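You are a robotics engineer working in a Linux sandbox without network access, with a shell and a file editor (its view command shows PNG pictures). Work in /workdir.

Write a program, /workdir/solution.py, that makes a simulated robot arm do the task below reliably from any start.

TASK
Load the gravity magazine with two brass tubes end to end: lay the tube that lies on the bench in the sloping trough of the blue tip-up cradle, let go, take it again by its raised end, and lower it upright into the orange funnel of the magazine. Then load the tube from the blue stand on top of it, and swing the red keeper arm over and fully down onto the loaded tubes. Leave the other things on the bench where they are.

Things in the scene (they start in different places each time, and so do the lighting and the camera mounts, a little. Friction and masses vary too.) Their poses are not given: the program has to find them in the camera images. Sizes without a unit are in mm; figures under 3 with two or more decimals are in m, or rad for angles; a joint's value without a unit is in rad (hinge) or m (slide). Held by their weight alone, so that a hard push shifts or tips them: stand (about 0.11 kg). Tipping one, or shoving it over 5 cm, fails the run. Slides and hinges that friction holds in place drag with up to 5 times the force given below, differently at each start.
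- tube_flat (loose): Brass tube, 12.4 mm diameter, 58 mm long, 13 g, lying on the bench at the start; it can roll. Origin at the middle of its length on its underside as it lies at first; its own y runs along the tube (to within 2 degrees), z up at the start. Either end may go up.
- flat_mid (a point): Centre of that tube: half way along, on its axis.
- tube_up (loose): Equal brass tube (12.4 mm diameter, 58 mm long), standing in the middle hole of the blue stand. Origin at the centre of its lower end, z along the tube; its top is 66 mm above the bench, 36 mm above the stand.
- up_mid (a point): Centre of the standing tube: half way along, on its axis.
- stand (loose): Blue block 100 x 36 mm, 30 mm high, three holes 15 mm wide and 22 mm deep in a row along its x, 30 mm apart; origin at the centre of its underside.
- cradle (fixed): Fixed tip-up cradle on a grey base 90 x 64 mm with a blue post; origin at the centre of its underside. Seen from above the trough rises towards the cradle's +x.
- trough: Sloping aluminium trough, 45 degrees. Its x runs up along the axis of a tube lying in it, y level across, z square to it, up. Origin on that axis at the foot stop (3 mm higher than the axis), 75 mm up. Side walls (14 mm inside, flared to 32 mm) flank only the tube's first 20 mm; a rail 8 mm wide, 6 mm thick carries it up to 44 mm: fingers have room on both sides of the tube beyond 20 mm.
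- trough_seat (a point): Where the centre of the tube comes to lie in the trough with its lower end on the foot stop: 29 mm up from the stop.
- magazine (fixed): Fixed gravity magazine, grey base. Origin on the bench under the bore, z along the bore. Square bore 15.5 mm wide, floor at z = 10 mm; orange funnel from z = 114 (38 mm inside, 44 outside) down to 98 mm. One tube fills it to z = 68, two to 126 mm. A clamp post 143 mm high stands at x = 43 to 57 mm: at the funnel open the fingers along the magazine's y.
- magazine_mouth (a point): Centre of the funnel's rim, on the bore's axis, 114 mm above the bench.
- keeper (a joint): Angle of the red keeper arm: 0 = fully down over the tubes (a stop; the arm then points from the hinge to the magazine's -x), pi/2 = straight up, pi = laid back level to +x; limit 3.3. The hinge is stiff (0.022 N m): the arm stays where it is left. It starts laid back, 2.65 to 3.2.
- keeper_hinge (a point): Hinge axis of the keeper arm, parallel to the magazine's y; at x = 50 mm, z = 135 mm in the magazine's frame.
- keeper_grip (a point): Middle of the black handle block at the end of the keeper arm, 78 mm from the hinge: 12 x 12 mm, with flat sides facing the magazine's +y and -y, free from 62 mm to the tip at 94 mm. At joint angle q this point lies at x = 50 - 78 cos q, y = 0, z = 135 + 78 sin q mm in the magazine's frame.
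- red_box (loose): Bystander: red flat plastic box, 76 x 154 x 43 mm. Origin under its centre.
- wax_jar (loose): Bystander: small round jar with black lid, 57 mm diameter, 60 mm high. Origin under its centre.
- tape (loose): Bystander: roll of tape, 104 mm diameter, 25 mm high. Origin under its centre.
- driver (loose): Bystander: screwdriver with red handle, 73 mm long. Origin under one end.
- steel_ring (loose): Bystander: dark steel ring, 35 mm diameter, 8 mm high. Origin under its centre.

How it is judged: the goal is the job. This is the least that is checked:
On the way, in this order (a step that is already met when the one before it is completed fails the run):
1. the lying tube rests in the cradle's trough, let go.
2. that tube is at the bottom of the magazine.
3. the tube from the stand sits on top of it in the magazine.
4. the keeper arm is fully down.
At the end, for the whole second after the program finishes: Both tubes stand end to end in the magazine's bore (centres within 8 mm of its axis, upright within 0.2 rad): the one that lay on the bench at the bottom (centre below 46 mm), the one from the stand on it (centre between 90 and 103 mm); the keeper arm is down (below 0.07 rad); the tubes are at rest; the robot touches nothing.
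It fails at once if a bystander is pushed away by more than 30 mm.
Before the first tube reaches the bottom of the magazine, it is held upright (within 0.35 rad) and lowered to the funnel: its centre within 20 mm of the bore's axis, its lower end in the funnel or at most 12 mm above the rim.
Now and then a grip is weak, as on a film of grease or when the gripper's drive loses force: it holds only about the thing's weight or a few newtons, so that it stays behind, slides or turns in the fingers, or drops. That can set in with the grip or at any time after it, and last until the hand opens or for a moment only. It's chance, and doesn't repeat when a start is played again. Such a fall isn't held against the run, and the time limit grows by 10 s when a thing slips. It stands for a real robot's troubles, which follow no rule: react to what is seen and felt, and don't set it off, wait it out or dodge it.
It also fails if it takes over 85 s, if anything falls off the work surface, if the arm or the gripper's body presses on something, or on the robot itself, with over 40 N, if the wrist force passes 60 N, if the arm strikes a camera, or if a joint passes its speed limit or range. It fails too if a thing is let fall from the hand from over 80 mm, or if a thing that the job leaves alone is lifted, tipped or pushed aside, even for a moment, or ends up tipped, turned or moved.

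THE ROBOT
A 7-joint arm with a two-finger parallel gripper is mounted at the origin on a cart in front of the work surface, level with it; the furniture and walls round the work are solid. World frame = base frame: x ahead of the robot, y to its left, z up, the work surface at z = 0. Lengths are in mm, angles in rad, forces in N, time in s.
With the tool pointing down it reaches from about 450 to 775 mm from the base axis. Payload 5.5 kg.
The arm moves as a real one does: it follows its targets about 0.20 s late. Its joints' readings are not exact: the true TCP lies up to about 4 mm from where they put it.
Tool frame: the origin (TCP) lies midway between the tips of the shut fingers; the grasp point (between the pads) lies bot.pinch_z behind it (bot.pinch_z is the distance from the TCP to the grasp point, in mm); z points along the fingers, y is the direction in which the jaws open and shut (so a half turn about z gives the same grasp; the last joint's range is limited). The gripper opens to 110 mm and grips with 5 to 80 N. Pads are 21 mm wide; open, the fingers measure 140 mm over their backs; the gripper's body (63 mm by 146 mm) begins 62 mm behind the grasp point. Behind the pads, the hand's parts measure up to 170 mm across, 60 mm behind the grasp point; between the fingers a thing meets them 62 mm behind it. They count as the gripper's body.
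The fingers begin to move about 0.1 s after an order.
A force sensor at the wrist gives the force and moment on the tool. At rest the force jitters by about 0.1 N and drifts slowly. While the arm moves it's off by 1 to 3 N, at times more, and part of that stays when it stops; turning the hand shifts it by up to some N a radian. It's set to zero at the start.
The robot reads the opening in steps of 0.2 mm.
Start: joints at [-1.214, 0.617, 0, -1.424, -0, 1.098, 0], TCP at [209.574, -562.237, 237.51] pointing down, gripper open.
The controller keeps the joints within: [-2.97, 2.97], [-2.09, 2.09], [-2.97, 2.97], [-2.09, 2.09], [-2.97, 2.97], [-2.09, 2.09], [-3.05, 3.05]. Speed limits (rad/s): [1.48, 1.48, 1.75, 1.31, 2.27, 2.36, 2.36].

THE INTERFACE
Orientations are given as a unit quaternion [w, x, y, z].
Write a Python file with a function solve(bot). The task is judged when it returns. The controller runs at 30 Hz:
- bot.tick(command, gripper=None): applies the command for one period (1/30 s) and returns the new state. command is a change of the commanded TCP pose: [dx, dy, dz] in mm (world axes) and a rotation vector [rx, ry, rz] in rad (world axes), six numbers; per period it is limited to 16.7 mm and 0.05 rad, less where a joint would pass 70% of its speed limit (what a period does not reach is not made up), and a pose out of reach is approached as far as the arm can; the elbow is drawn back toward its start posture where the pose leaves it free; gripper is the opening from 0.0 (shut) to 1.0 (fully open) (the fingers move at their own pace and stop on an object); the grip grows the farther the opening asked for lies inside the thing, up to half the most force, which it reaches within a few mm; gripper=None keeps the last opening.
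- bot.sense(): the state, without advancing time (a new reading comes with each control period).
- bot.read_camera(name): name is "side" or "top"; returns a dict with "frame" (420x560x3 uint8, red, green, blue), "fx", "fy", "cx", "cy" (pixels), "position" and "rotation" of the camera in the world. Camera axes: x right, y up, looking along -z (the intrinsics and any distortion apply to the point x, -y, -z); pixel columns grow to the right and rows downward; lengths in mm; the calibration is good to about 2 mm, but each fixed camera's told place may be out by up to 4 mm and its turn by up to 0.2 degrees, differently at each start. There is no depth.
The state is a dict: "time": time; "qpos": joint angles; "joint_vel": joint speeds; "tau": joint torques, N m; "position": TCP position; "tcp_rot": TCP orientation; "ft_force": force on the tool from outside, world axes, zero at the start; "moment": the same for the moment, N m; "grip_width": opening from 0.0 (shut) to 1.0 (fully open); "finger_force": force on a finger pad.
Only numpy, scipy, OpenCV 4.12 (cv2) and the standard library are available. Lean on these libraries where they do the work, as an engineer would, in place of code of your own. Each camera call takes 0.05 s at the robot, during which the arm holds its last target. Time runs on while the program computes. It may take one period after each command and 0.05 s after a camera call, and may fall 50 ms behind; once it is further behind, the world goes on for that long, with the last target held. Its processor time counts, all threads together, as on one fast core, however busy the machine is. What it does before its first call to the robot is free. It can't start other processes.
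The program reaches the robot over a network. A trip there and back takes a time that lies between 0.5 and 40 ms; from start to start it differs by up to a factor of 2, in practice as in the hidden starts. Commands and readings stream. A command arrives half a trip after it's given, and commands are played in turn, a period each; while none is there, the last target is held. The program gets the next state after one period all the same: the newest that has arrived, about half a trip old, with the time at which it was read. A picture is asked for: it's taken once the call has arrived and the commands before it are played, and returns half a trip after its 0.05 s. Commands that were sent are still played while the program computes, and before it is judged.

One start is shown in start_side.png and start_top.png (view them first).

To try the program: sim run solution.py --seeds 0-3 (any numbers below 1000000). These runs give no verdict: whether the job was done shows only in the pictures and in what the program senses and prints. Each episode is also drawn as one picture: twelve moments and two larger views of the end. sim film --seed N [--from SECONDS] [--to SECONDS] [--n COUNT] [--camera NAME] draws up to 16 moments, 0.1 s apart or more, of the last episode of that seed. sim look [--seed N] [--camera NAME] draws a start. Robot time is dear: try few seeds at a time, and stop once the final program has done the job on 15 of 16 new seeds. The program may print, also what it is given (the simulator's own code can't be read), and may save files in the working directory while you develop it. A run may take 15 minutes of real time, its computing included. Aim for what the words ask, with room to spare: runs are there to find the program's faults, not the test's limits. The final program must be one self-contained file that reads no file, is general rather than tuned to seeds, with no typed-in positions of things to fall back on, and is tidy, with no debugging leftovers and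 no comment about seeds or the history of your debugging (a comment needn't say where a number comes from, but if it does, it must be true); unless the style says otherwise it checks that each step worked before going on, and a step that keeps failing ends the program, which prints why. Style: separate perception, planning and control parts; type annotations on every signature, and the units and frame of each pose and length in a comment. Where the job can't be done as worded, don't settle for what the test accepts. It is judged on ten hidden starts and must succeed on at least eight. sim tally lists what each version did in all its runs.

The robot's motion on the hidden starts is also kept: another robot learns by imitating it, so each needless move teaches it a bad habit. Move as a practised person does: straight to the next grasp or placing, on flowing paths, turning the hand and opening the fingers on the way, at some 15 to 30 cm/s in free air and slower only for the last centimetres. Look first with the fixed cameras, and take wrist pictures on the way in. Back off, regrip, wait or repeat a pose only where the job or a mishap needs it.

```bash
cd /workdir; ls -la; sim --help; nproc; python3 -V
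```

View /workdir/start_side.png

View /workdir/start_top.png

```text
total 716
drwxr-xr-x  3 agent agent   4096 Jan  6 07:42 .
drwxr-xr-x 23 root  root    4096 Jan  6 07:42 ..
drwxr-xr-x  2 agent agent   4096 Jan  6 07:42 pics
-rw-r--r--  1 agent agent 334101 Jan  1  1970 start_side.png
-rw-r--r--  1 agent agent 384805 Jan  1  1970 start_top.png
usage: sim [-h] {run,look,film,tally} ...

positional arguments:
  {run,look,film,tally}

options:
  -h, --help            show this help message and exit
4
Python 3.13.15
```

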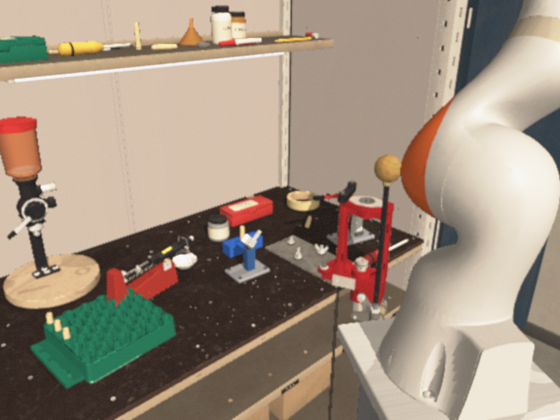

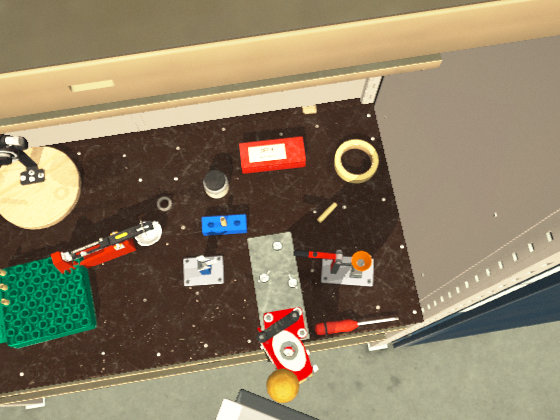

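```bash
cd /workdir; for c in run look film tally; do sim $c --help; done; ls pics; python3 -c "import cv2,scipy,numpy;print(cv2.__version__,scipy.__version__,numpy.__version__)"; python3 -c "import matplotlib" ; sim look --seed 1; ls pics
```

```text
usage: sim run [-h] [--seeds SEEDS] [--film] program

positional arguments:
  program

options:
  -h, --help     show this help message and exit
  --seeds SEEDS
  --film
usage: sim look [-h] [--seed SEED] [--camera CAMERA]

options:
  -h, --help       show this help message and exit
  --seed SEED
  --camera CAMERA
usage: sim film [-h] [--seed SEED] [--from START] [--to STOP] [--n N]
                [--camera CAMERA]

options:
  -h, --help       show this help message and exit
  --seed SEED
  --from START
  --to STOP
  --n N
  --camera CAMERA
usage: sim tally [-h] [program]

positional arguments:
  program

options:
  -h, --help  show this help message and exit
4.12.0 1.16.1 2.3.5
picture: /workdir/pics/look_1.png
look_1.png
Traceback (most recent call last):
  File "<string>", line 1, in <module>
    import matplotlib
ModuleNotFoundError: No module named 'matplotlib'
```

View /workdir/pics/look_1.png

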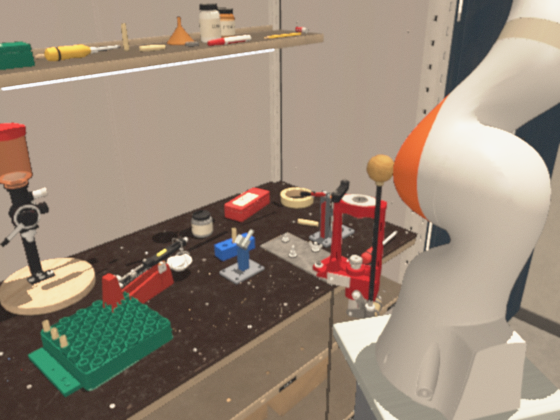

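```bash
cd /workdir; mkdir -p data; cat > cap.py <<'E'
import numpy as np, pickle, os, glob, time
def solve(bot):
    s=bot.sense()
    d={'state':s,'pinch':bot.pinch_z}
    for n in ('side','top'):
        d[n]=[bot.read_camera(n) for _ in range(3)]
    print(s,bot.pinch_z, [a for a in dir(bot) if not a.startswith('_')])
    for n in ('side','top'):
        print({k:v for k,v in d[n][0].items() if k!='frame'})
    pickle.dump(d,open(f'/workdir/data/cap_{time.time_ns()}.pkl','wb'))
E
time sim run cap.py --seeds 0-7; ls -la data pics
```

```text
seed 0: ran (1.77 s)
  peaks (forces smoothed over 0.04 s; joint_speed as a share of its limit): {'wrist_N': 0.03, 'joint_speed': 0.0}
  printed:
    {'time': 0.0, 'qpos': array([-1.21400650e+00,  6.17296507e-01,  1.24897185e-05, -1.42439712e+00,
           -2.94593194e-08,  1.09828357e+00,  1.23190478e-05]), 'joint_vel': array([-2.44649565e-03, -7.10748754e-04, -1.77997439e-03,  6.50256664e-05,
            1.02164228e-03,  3.37835523e-03,  2.48675702e-04]), 'tau': array([-1.77614058e-02, -5.99834098e+01, -4.87300981e-01,  2.46812487e+01,
           -6.35785042e-01,  1.27296562e-02,  1.89315152e-02]), 'position': array([ 209.57866647, -562.24158398,  237.51337324]), 'tcp_rot': array([ 6.65494149e-04,  5.70409298e-01,  8.21360201e-01, -4.57768099e-04]), 'ft_force': array([0., 0., 0.]), 'moment': array([-0.00433188, -0.00280202, -0.00651583]), 'finger_force': 0.0, 'grip_width': 0.9994841628959275} 12.5 ['Unreachable', 'pinch_z', 'read_camera', 'sense', 'tick']
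    {'fx': 492.8863115929319, 'fy': 492.8863115929319, 'cx': 278.67999164201757, 'cy': 201.81744522258728, 'position': array([-630.55356888,  450.11121889,  631.85560111]), 'rotation': array([-0.51423444, -0.34611396,  0.42609105,  0.65894953])}
    {'fx': 607.1060039904597, 'fy': 607.1060039904597, 'cx': 273.87865890961626, 'cy': 205.37246950588303, 'position': array([ 218.57581939,   69.67241927, 1360.516465  ]), 'rotation': array([ 0.81648455,  0.1215227 , -0.08407944, -0.55813605])}
seed 1: ran (1.76 s)
  peaks (forces smoothed over 0.04 s; joint_speed as a share of its limit): {'wrist_N': 0.03, 'joint_speed': 0.0}
  printed:
    {'time': 0.0, 'qpos': array([-1.21399863e+00,  6.17303716e-01,  1.52037981e-06, -1.42440495e+00,
            2.19248829e-06,  1.09830437e+00, -3.22797094e-06]), 'joint_vel': array([-0.00210654,  0.00015263,  0.00265547,  0.00207621,  0.00131347,
            0.0016137 ,  0.00091472]), 'tau': array([-1.50007706e-02, -5.99628681e+01, -4.77425814e-01,  2.47057013e+01,
           -6.17486713e-01,  2.06191265e-02,  1.86098867e-02]), 'position': array([ 209.57421646, -562.23212057,  237.50624407]), 'tcp_rot': array([ 6.49523941e-04,  5.70403777e-01,  8.21364053e-01, -4.49345826e-04]), 'ft_force': array([0., 0., 0.]), 'moment': array([ 0.00642989, -0.01471129,  0.00435248]), 'finger_force': 0.0, 'grip_width': 0.9994841628959275} 12.5 ['Unreachable', 'pinch_z', 'read_camera', 'sense', 'tick']
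    {'fx': 492.8863115929319, 'fy': 492.8863115929319, 'cx': 278.67999164201757, 'cy': 201.81744522258728, 'position': array([-613.02706085,  455.31072233,  654.81781418]), 'rotation': array([-0.51792183, -0.33333316,  0.42097707,  0.66590111])}
    {'fx': 607.1060039904597, 'fy': 607.1060039904597, 'cx': 273.87865890961626, 'cy': 205.37246950588303, 'position': array([ 220.82560247,   58.22685607, 1357.62070199]), 'rotation': array([ 0.81183433,  0.11309696, -0.07446204, -0.56796964])}
seed 2: ran (1.84 s)
  peaks (forces smoothed over 0.04 s; joint_speed as a share of its limit): {'wrist_N': 0.03, 'joint_speed': 0.0}
  printed:
    {'time': 0.0, 'qpos': array([-1.21398805e+00,  6.17303985e-01,  6.57924341e-06, -1.42439786e+00,
           -6.36514305e-06,  1.09831069e+00,  2.01400972e-06]), 'joint_vel': array([ 0.00132753,  0.0010802 ,  0.0015386 , -0.00162983,  0.00102648,
            0.00042747,  0.00019609]), 'tau': array([-1.81319868e-02, -5.99817231e+01, -5.08127080e-01,  2.46810246e+01,
           -6.30157411e-01,  1.41237954e-02, -3.28763263e-03]), 'position': array([ 209.58131614, -562.23105088,  237.5086123 ]), 'tcp_rot': array([ 6.48401504e-04,  5.70398292e-01,  8.21367862e-01, -4.51414706e-04]), 'ft_force': array([0., 0., 0.]), 'moment': array([ 0.00161935,  0.00844823, -0.00460122]), 'finger_force': 0.0, 'grip_width': 0.9994841628959275} 12.5 ['Unreachable', 'pinch_z', 'read_camera', 'sense', 'tick']
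    {'fx': 492.8863115929319, 'fy': 492.8863115929319, 'cx': 278.67999164201757, 'cy': 201.81744522258728, 'position': array([-608.5012912 ,  449.02597432,  649.55115079]), 'rotation': array([-0.5209768 , -0.35079118,  0.41949615,  0.65540194])}
    {'fx': 607.1060039904597, 'fy': 607.1060039904597, 'cx': 273.87865890961626, 'cy': 205.37246950588303, 'position': array([ 205.34424063,   51.65875196, 1384.25517447]), 'rotation': array([ 0.81096898,  0.12118425, -0.07910308, -0.56690951])}
seed 3: ran (1.79 s)
  peaks (forces smoothed over 0.04 s; joint_speed as a share of its limit): {'wrist_N': 0.03, 'joint_speed': 0.0}
  printed:
    {'time': 0.0, 'qpos': array([-1.21399567e+00,  6.17302570e-01, -1.27691443e-06, -1.42439875e+00,
            1.27788098e-05,  1.09830023e+00,  4.49427089e-06]), 'joint_vel': array([ 1.14011545e-04,  1.53902610e-03, -3.13396131e-04, -1.08854290e-03,
           -9.98458763e-05, -1.56550042e-03, -1.07086986e-04]), 'tau': array([ 2.72324145e-03, -5.99729511e+01, -4.97402460e-01,  2.46622648e+01,
           -6.30691459e-01,  2.60467413e-02,  2.28970373e-02]), 'position': array([ 209.57838221, -562.23504917,  237.50914718]), 'tcp_rot': array([ 6.56473356e-04,  5.70408643e-01,  8.21360668e-01, -4.49412918e-04]), 'ft_force': array([0., 0., 0.]), 'moment': array([-0.00427937, -0.0059491 , -0.0090972 ]), 'finger_force': 0.0, 'grip_width': 0.9994841628959275} 12.5 ['Unreachable', 'pinch_z', 'read_camera', 'sense', 'tick']
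    {'fx': 492.8863115929319, 'fy': 492.8863115929319, 'cx': 278.67999164201757, 'cy': 201.81744522258728, 'position': array([-630.89492549,  445.6762026 ,  645.89837191]), 'rotation': array([-0.5409979 , -0.3369156 ,  0.4262229 ,  0.64198379])}
    {'fx': 607.1060039904597, 'fy': 607.1060039904597, 'cx': 273.87865890961626, 'cy': 205.37246950588303, 'position': array([ 220.82727045,   51.10812147, 1379.59399705]), 'rotation': array([ 0.82543857,  0.11753625, -0.07669635, -0.54676692])}
seed 4: ran (1.77 s)
  peaks (forces smoothed over 0.04 s; joint_speed as a share of its limit): {'wrist_N': 0.03, 'joint_speed': 0.0}
  printed:
    {'time': 0.0, 'qpos': array([-1.21399678e+00,  6.17304047e-01,  4.35811987e-06, -1.42439245e+00,
            3.83325806e-06,  1.09829969e+00, -1.25746202e-05]), 'joint_vel': array([-0.00079386, -0.00078031, -0.00092191,  0.00061331,  0.00079179,
           -0.00061666, -0.00011311]), 'tau': array([-1.07602239e-02, -5.99983476e+01, -5.04909081e-01,  2.46847917e+01,
           -6.40036154e-01,  4.11665882e-02, -8.26386843e-03]), 'position': array([ 209.57961716, -562.23768764,  237.51051211]), 'tcp_rot': array([ 6.57331571e-04,  5.70398530e-01,  8.21367688e-01, -4.52880795e-04]), 'ft_force': array([0., 0., 0.]), 'moment': array([ 0.0168973 , -0.01213635,  0.01814577]), 'finger_force': 0.0, 'grip_width': 0.9994841628959275} 12.5 ['Unreachable', 'pinch_z', 'read_camera', 'sense', 'tick']
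    {'fx': 492.8863115929319, 'fy': 492.8863115929319, 'cx': 278.67999164201757, 'cy': 201.81744522258728, 'position': array([-623.91752061,  457.26972403,  655.32408594]), 'rotation': array([-0.52748496, -0.33463239,  0.43276865,  0.6499939 ])}
    {'fx': 607.1060039904597, 'fy': 607.1060039904597, 'cx': 273.87865890961626, 'cy': 205.37246950588303, 'position': array([ 222.60553449,   56.72395531, 1355.0925716 ]), 'rotation': array([ 0.7983854 ,  0.12140868, -0.08319943, -0.5838823 ])}
seed 5: ran (1.8 s)
  peaks (forces smoothed over 0.04 s; joint_speed as a share of its limit): {'wrist_N': 0.03, 'joint_speed': 0.0}
  printed:
    {'time': 0.0, 'qpos': array([-1.21399508e+00,  6.17295707e-01,  2.31288264e-06, -1.42441075e+00,
            5.32746222e-06,  1.09828981e+00, -1.49569482e-05]), 'joint_vel': array([-1.26197381e-03, -1.80870643e-03,  8.52344072e-04,  2.87846988e-05,
            9.24899110e-04, -3.08308344e-03, -1.46100662e-03]), 'tau': array([-2.19231244e-03, -6.00033369e+01, -4.86082244e-01,  2.46528095e+01,
           -6.43742961e-01,  9.02228570e-03,  2.73142919e-02]), 'position': array([ 209.57821444, -562.23320905,  237.50898872]), 'tcp_rot': array([ 6.57340823e-04,  5.70397818e-01,  8.21368183e-01, -4.52798797e-04]), 'ft_force': array([0., 0., 0.]), 'moment': array([-0.00142802,  0.00382235,  0.00612726]), 'finger_force': 0.0, 'grip_width': 0.9994841628959275} 12.5 ['Unreachable', 'pinch_z', 'read_camera', 'sense', 'tick']
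    {'fx': 492.8863115929319, 'fy': 492.8863115929319, 'cx': 278.67999164201757, 'cy': 201.81744522258728, 'position': array([-600.97091223,  445.31278057,  639.5882748 ]), 'rotation': array([-0.52426133, -0.34707426,  0.41551175,  0.65729712])}
    {'fx': 607.1060039904597, 'fy': 607.1060039904597, 'cx': 273.87865890961626, 'cy': 205.37246950588303, 'position': array([ 196.39632955,   57.27085557, 1384.51314248]), 'rotation': array([ 0.80471272,  0.12361832, -0.08493943, -0.57440511])}
seed 6: ran (1.79 s)
  peaks (forces smoothed over 0.04 s; joint_speed as a share of its limit): {'wrist_N': 0.03, 'joint_speed': 0.0}
  printed:
    {'time': 0.0, 'qpos': array([-1.21400721e+00,  6.17294415e-01,  2.02878021e-06, -1.42440213e+00,
           -8.97913900e-06,  1.09830933e+00, -1.34776114e-06]), 'joint_vel': array([ 3.15699099e-05, -9.62302092e-04, -5.96485179e-04,  7.85274927e-04,
            3.73327769e-04, -7.58695896e-04,  1.07047895e-04]), 'tau': array([ 6.66017524e-03, -5.99639326e+01, -4.86424328e-01,  2.46849336e+01,
           -6.52819836e-01,  2.46532215e-02,  4.26803903e-03]), 'position': array([ 209.5673879 , -562.23578643,  237.51283189]), 'tcp_rot': array([ 6.49715203e-04,  5.70405813e-01,  8.21362635e-01, -4.55360577e-04]), 'ft_force': array([0., 0., 0.]), 'moment': array([0.00743386, 0.00270526, 0.00344787]), 'finger_force': 0.0, 'grip_width': 0.9994841628959275} 12.5 ['Unreachable', 'pinch_z', 'read_camera', 'sense', 'tick']
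    {'fx': 492.8863115929319, 'fy': 492.8863115929319, 'cx': 278.67999164201757, 'cy': 201.81744522258728, 'position': array([-626.88499826,  443.17380339,  654.49994935]), 'rotation': array([-0.53384833, -0.34228008,  0.41868772,  0.65003915])}
    {'fx': 607.1060039904597, 'fy': 607.1060039904597, 'cx': 273.87865890961626, 'cy': 205.37246950588303, 'position': array([ 205.06076102,   38.047951  , 1383.98065217]), 'rotation': array([ 0.83188029,  0.11797047, -0.08079087, -0.53621917])}
seed 7: ran (1.76 s)
  peaks (forces smoothed over 0.04 s; joint_speed as a share of its limit): {'wrist_N': 0.03, 'joint_speed': 0.0}
  printed:
    {'time': 0.0, 'qpos': array([-1.21400432e+00,  6.17304315e-01,  3.52850038e-07, -1.42441377e+00,
            3.89666562e-06,  1.09829236e+00, -1.76120984e-06]), 'joint_vel': array([-1.64506654e-05,  4.56140731e-04,  2.05321059e-03, -1.26733635e-03,
            7.56844960e-04,  7.58548180e-04, -9.83700584e-04]), 'tau': array([ 2.43882226e-02, -5.99959669e+01, -5.20588425e-01,  2.47039429e+01,
           -6.41546500e-01, -9.35481608e-03,  2.04412902e-02]), 'position': array([ 209.5705405 , -562.23267459,  237.50274415]), 'tcp_rot': array([ 6.50832339e-04,  5.70407425e-01,  8.21361518e-01, -4.49744240e-04]), 'ft_force': array([0., 0., 0.]), 'moment': array([-0.00907432,  0.00607694,  0.01646281]), 'finger_force': 0.0, 'grip_width': 0.9994841628959275} 12.5 ['Unreachable', 'pinch_z', 'read_camera', 'sense', 'tick']
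    {'fx': 492.8863115929319, 'fy': 492.8863115929319, 'cx': 278.67999164201757, 'cy': 201.81744522258728, 'position': array([-628.26430809,  429.98134463,  624.89266031]), 'rotation': array([-0.53424463, -0.34424675,  0.43166111,  0.64011369])}
    {'fx': 607.1060039904597, 'fy': 607.1060039904597, 'cx': 273.87865890961626, 'cy': 205.37246950588303, 'position': array([ 222.6483876 ,   68.2094683 , 1353.82404522]), 'rotation': array([ 0.79409171,  0.11041175, -0.07922806, -0.59241077])}
8 run
data:
total 33128
drwxr-xr-x 2 agent agent    4096 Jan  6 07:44 .
drwxr-xr-x 4 agent agent    4096 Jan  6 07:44 ..
-rw-r--r-- 1 agent agent 4235762 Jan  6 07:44 cap_1799221470748818358.pkl
-rw-r--r-- 1 agent agent 4235762 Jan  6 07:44 cap_1799221471633275556.pkl
-rw-r--r-- 1 agent agent 4235762 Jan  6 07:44 cap_1799221471651159623.pkl
-rw-r--r-- 1 agent agent 4235762 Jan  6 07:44 cap_1799221471755589868.pkl
-rw-r--r-- 1 agent agent 4235762 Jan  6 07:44 cap_1799221477332174608.pkl
-rw-r--r-- 1 agent agent 4235762 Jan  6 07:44 cap_1799221478130244347.pkl
-rw-r--r-- 1 agent agent 4235762 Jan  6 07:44 cap_1799221478142074725.pkl
-rw-r--r-- 1 agent agent 4235762 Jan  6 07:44 cap_1799221478627243308.pkl

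pics:
total 336
drwxr-xr-x 2 agent agent   4096 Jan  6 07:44 .
drwxr-xr-x 4 agent agent   4096 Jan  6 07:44 ..
-rw-r--r-- 1 agent agent 333342 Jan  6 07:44 look_1.png

real	0m12.925s
user	0m0.028s
sys	0m0.000s
```

```bash
cd /workdir; cat > dev.py <<'E'
import numpy as np, pickle, glob, cv2
from scipy.spatial.transform import Rotation as Rot
def load(): return [pickle.load(open(f,'rb')) for f in sorted(glob.glob('/workdir/data/cap_*.pkl'))]
def R(c): q=c['rotation']; return Rot.from_quat([q[1],q[2],q[3],q[0]]).as_matrix()@np.diag([1,-1,-1])
def proj(c,P):
    p=(np.atleast_2d(P)-c['position'])@R(c)
    return np.c_[c['fx']*p[:,0]/p[:,2]+c['cx'],c['fy']*p[:,1]/p[:,2]+c['cy']]
def back(c,u,v,z):
    d=R(c)@np.array([(u-c['cx'])/c['fx'],(v-c['cy'])/c['fy'],1]); return c['position']+d*(z-c['position'][2])/d[2]
def save(n,im): cv2.imwrite('/workdir/pics/'+n+'.png',np.ascontiguousarray(im[...,::-1]))
E
cat > v.py <<'E'
from dev import *
D=load()
print([d['top'][0]['position'].round() for d in D])
T=[cv2.resize(d['top'][0]['frame'][130:350,150:430],None,fx=3,fy=3,interpolation=cv2.INTER_CUBIC) for d in D]
save('t0',np.vstack([np.hstack(T[0:2]),np.hstack(T[2:4])]))
save('t1',np.vstack([np.hstack(T[4:6]),np.hstack(T[6:8])]))
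T=[cv2.resize(d['side'][0]['frame'][160:310,195:405],None,fx=4,fy=4,interpolation=cv2.INTER_CUBIC) for d in D]
save('s0',np.vstack([np.hstack(T[0:2]),np.hstack(T[2:4])]))
save('s1',np.vstack([np.hstack(T[4:6]),np.hstack(T[6:8])]))
f=[c['frame'].astype(float) for c in D[0]['top']]
print(np.std(f[0]-f[1]), [ (c['position']) for c in D[0]['top']])
E
python3 v.py
```

View /workdir/pics/t0.png

View /workdir/pics/t1.png

View /workdir/pics/s0.png

View /workdir/pics/s1.png

```text
[array([ 221.,   58., 1358.]), array([ 205.,   52., 1384.]), array([ 219.,   70., 1361.]), array([ 221.,   51., 1380.]), array([ 223.,   57., 1355.]), array([ 205.,   38., 1384.]), array([ 196.,   57., 1385.]), array([ 223.,   68., 1354.])]
2.6255505927777536 [array([ 220.82560247,   58.22685607, 1357.62070199]), array([ 220.82560247,   58.22685607, 1357.62070199]), array([ 220.82560247,   58.22685607, 1357.62070199])]
```

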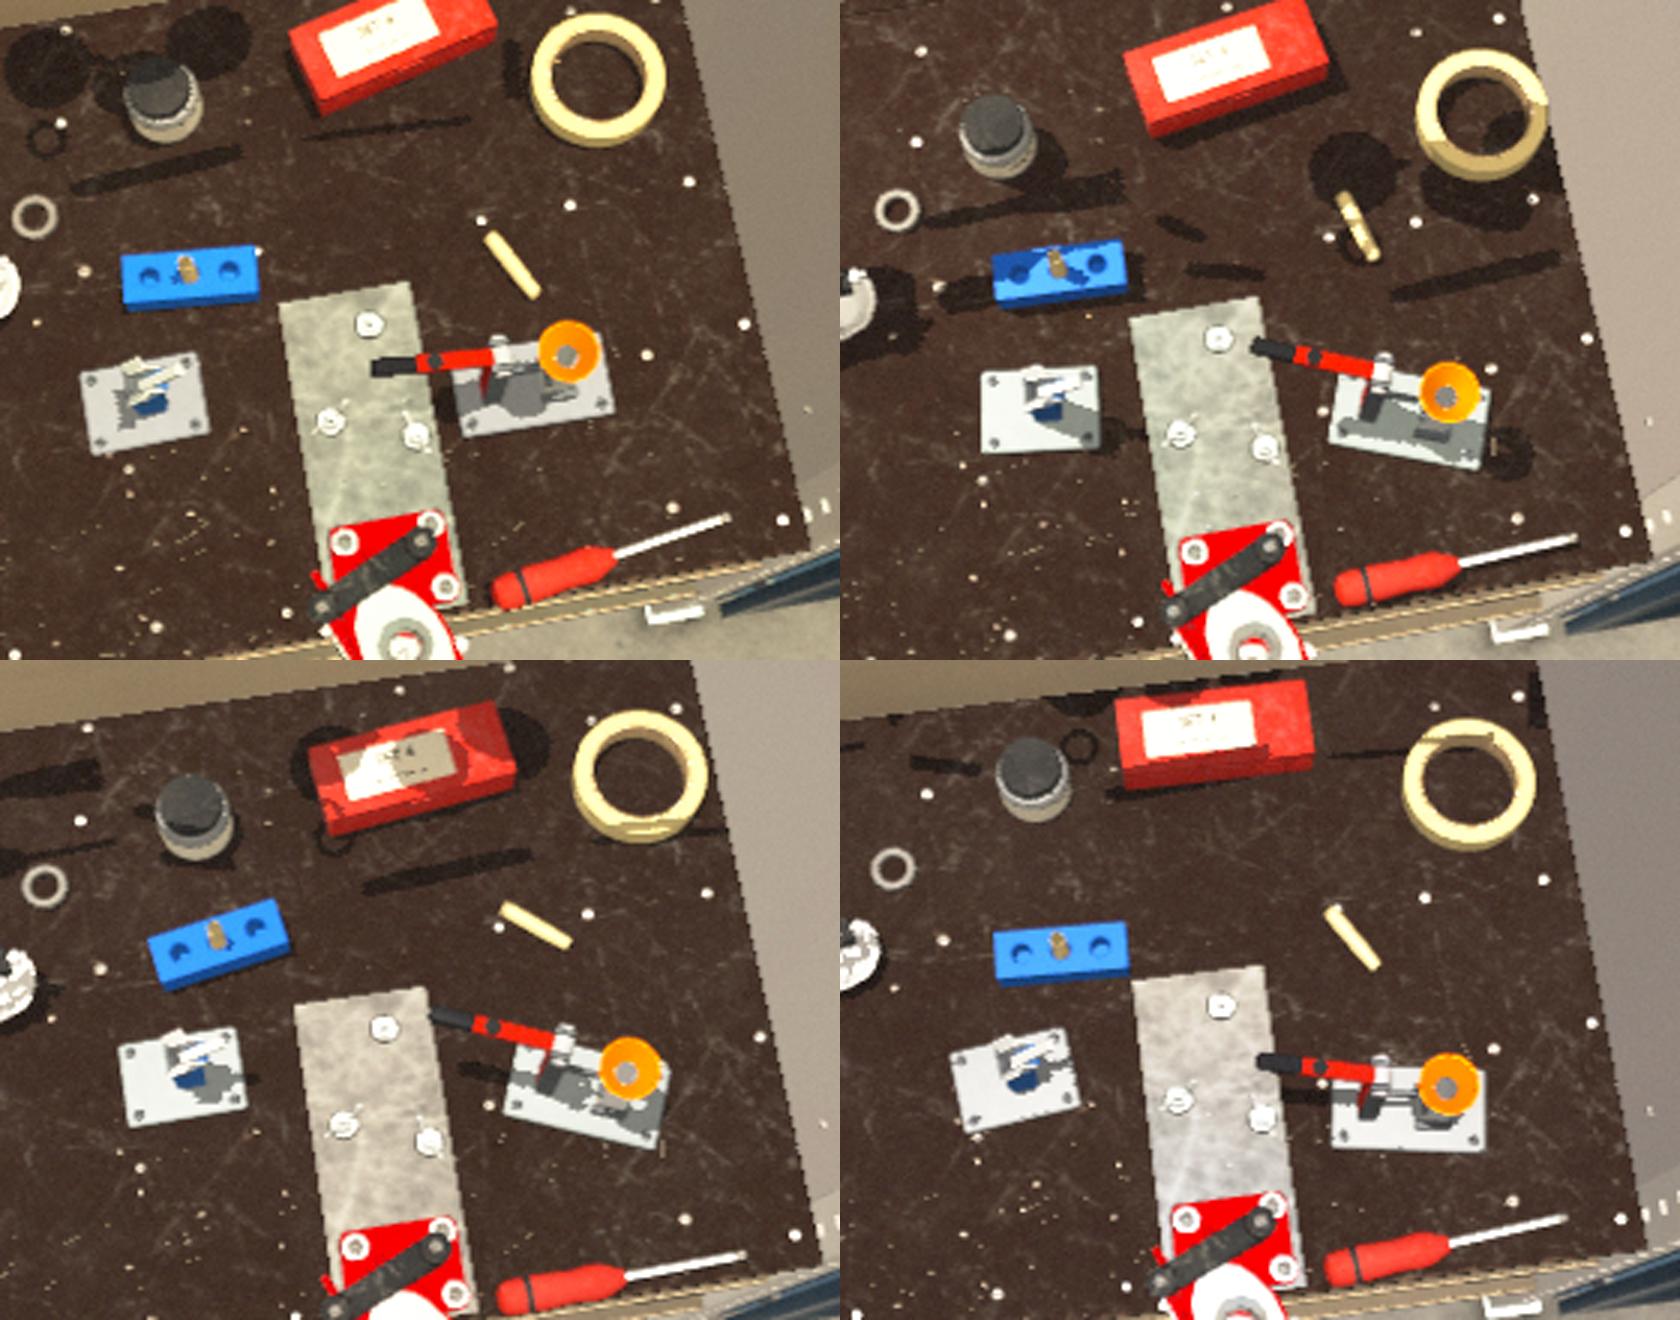

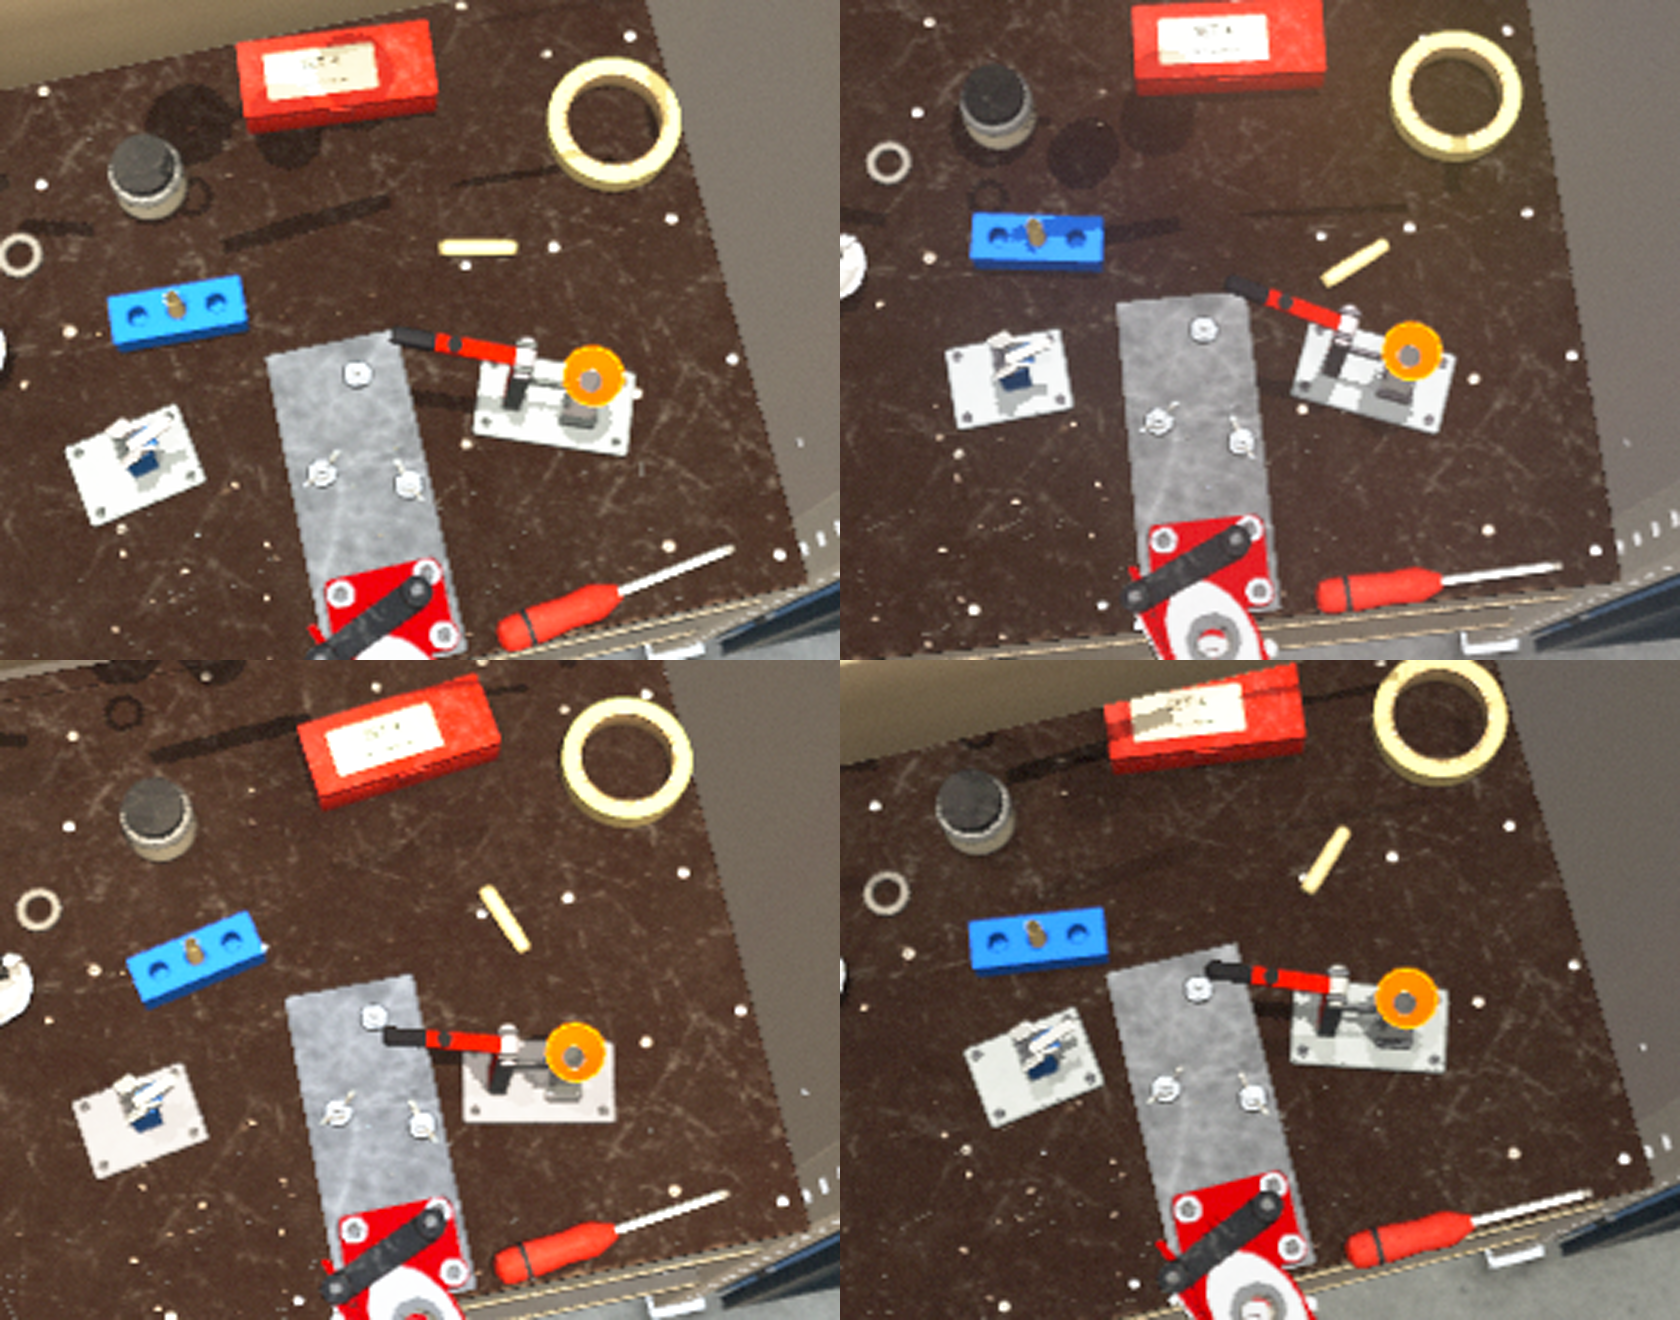

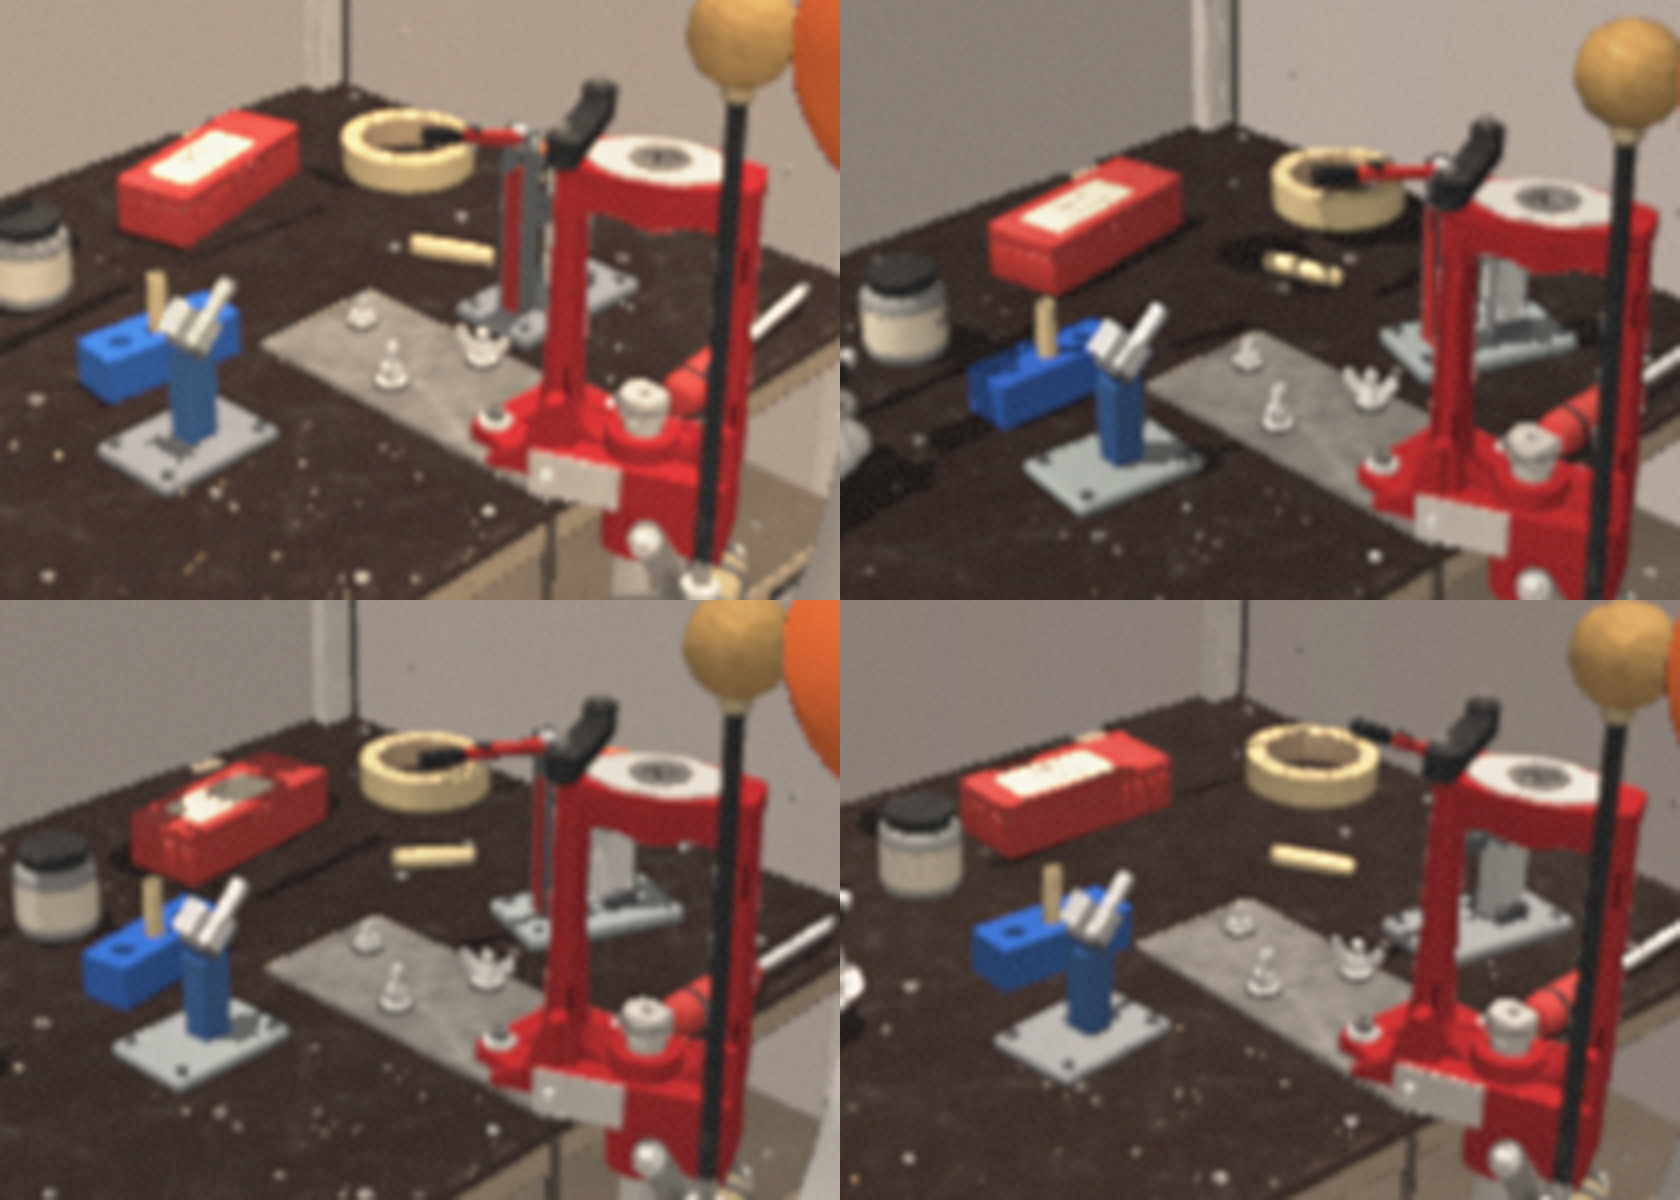

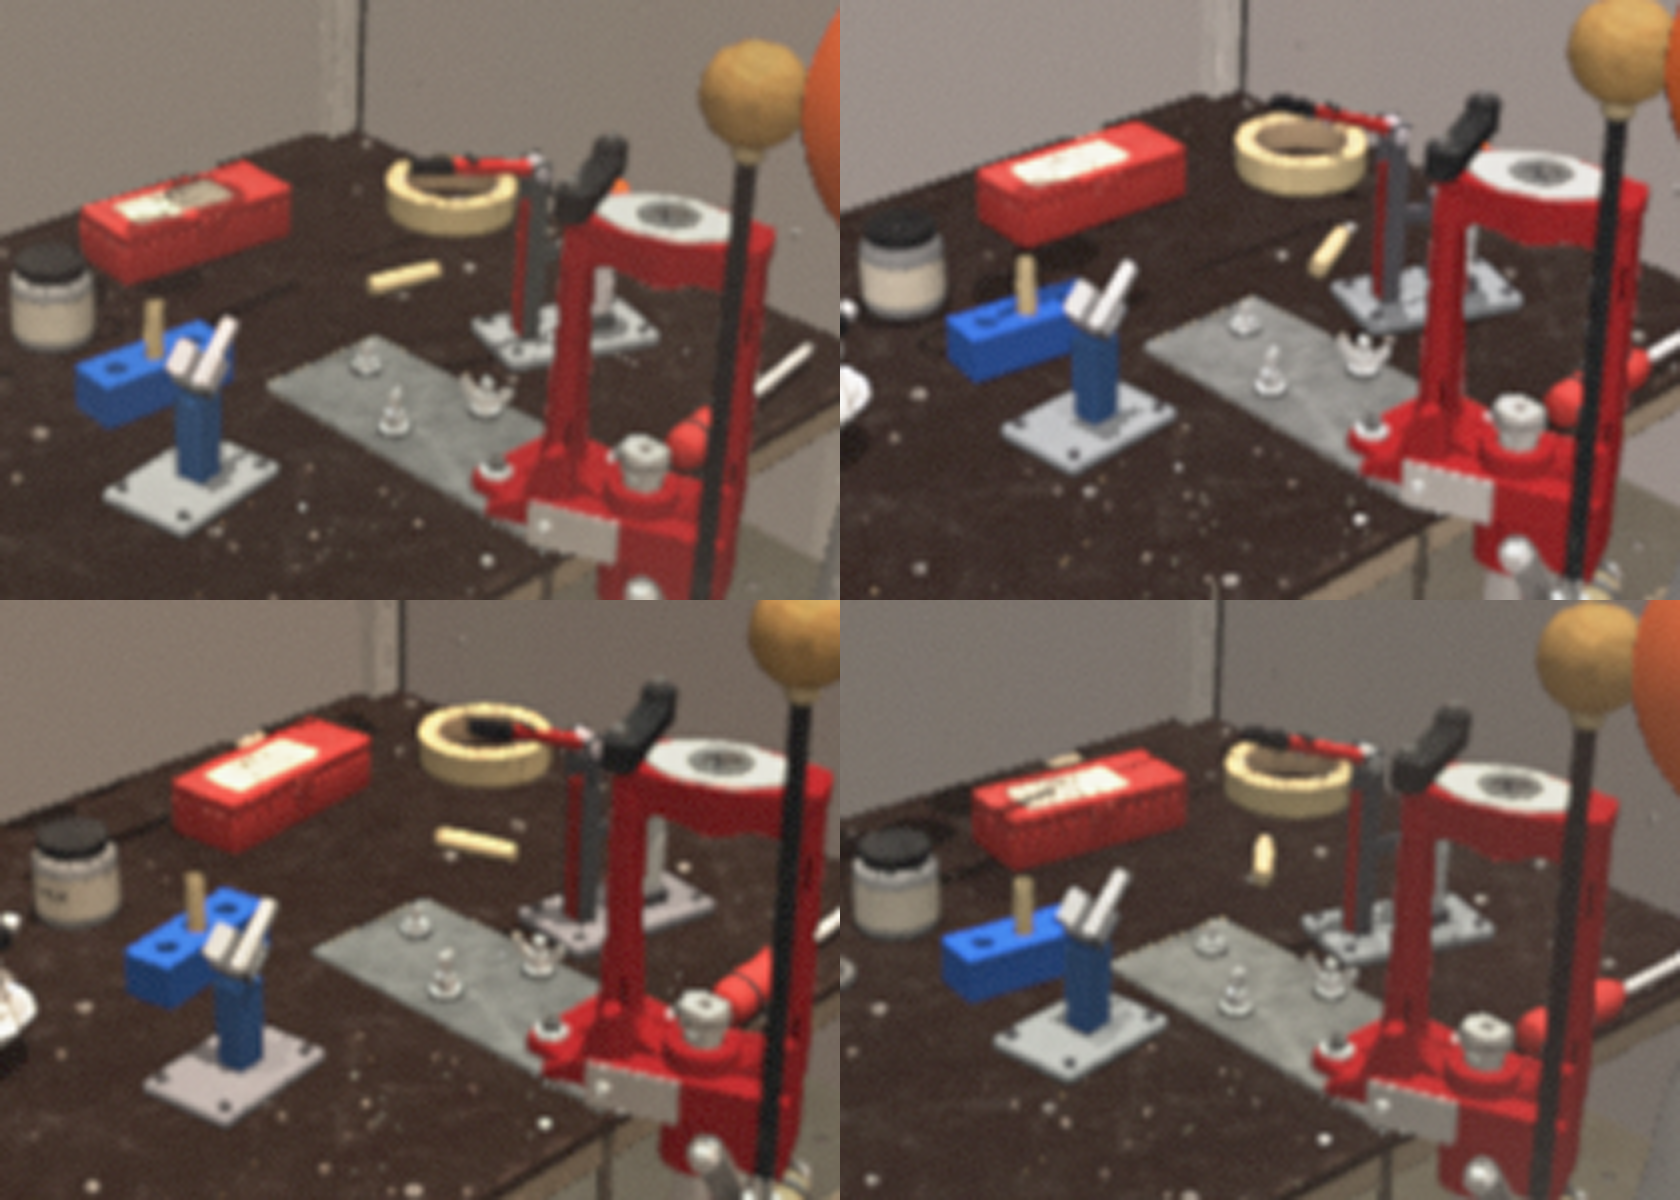

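```bash
cd /workdir; cat > v.py <<'E'
from dev import *
D=load()
def ortho(c,z,x0,x1,y0,y1,s):
    xs=np.arange(x1,x0,-s); ys=np.arange(y1,y0,-s)
    X,Y=np.meshgrid(xs,ys,indexing='ij')
    uv=proj(c,np.c_[X.ravel(),Y.ravel(),np.full(X.size,z)]).reshape(*X.shape,2).astype('f4')
    return cv2.remap(c['frame'],uv[...,0],uv[...,1],cv2.INTER_CUBIC)
d=D[2]
im=ortho(d['top'][0],0,200,1100,-700,500,0.8)
for x in range(200,1100,100):
    r=int((1100-x)/.8); cv2.line(im,(0,r),(2000,r),(0,255,255),1); cv2.putText(im,str(x),(0,r),0,.6,(0,255,255),2)
for y in range(-700,500,100):
    r=int((500-y)/.8); cv2.line(im,(r,0),(r,2000),(0,255,255),1); cv2.putText(im,str(y),(r,20),0,.6,(0,255,255),2)
save('o',im)
def tri(d,a,b):
    A=np.zeros((3,3));B=np.zeros(3)
    for c,uv in((d['top'][0],a),(d['side'][0],b)):
        v=back(c,*uv,0)-c['position'];v/=np.linalg.norm(v);M=np.eye(3)-np.outer(v,v);A+=M;B+=M@c['position']
    return np.linalg.solve(A,B).round()
print('ball',tri(d,(283,385),(388,168)))
print('press top',tri(d,(289,351),(367,201)))
print('black bar',tri(d,(296,317),(351,186)),tri(d,(265,334),(343,198)))
print('shelf corner',tri(d,(441,62),(333,43)))
print(d['top'][0]['position'])
save('a',cv2.resize(d['top'][0]['frame'],None,fx=2,fy=2));save('b',cv2.resize(d['side'][0]['frame'],None,fx=2,fy=2))
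E
python3 v.py
```

View /workdir/pics/o.png

View /workdir/pics/a.png

View /workdir/pics/b.png

```text
ball [227.  44. 301.]
press top [290.  55. 205.]
black bar [352.  67. 217.] [302. 107. 213.]
shelf corner [782. -20. 489.]
[ 218.57581939   69.67241927 1360.516465  ]
```

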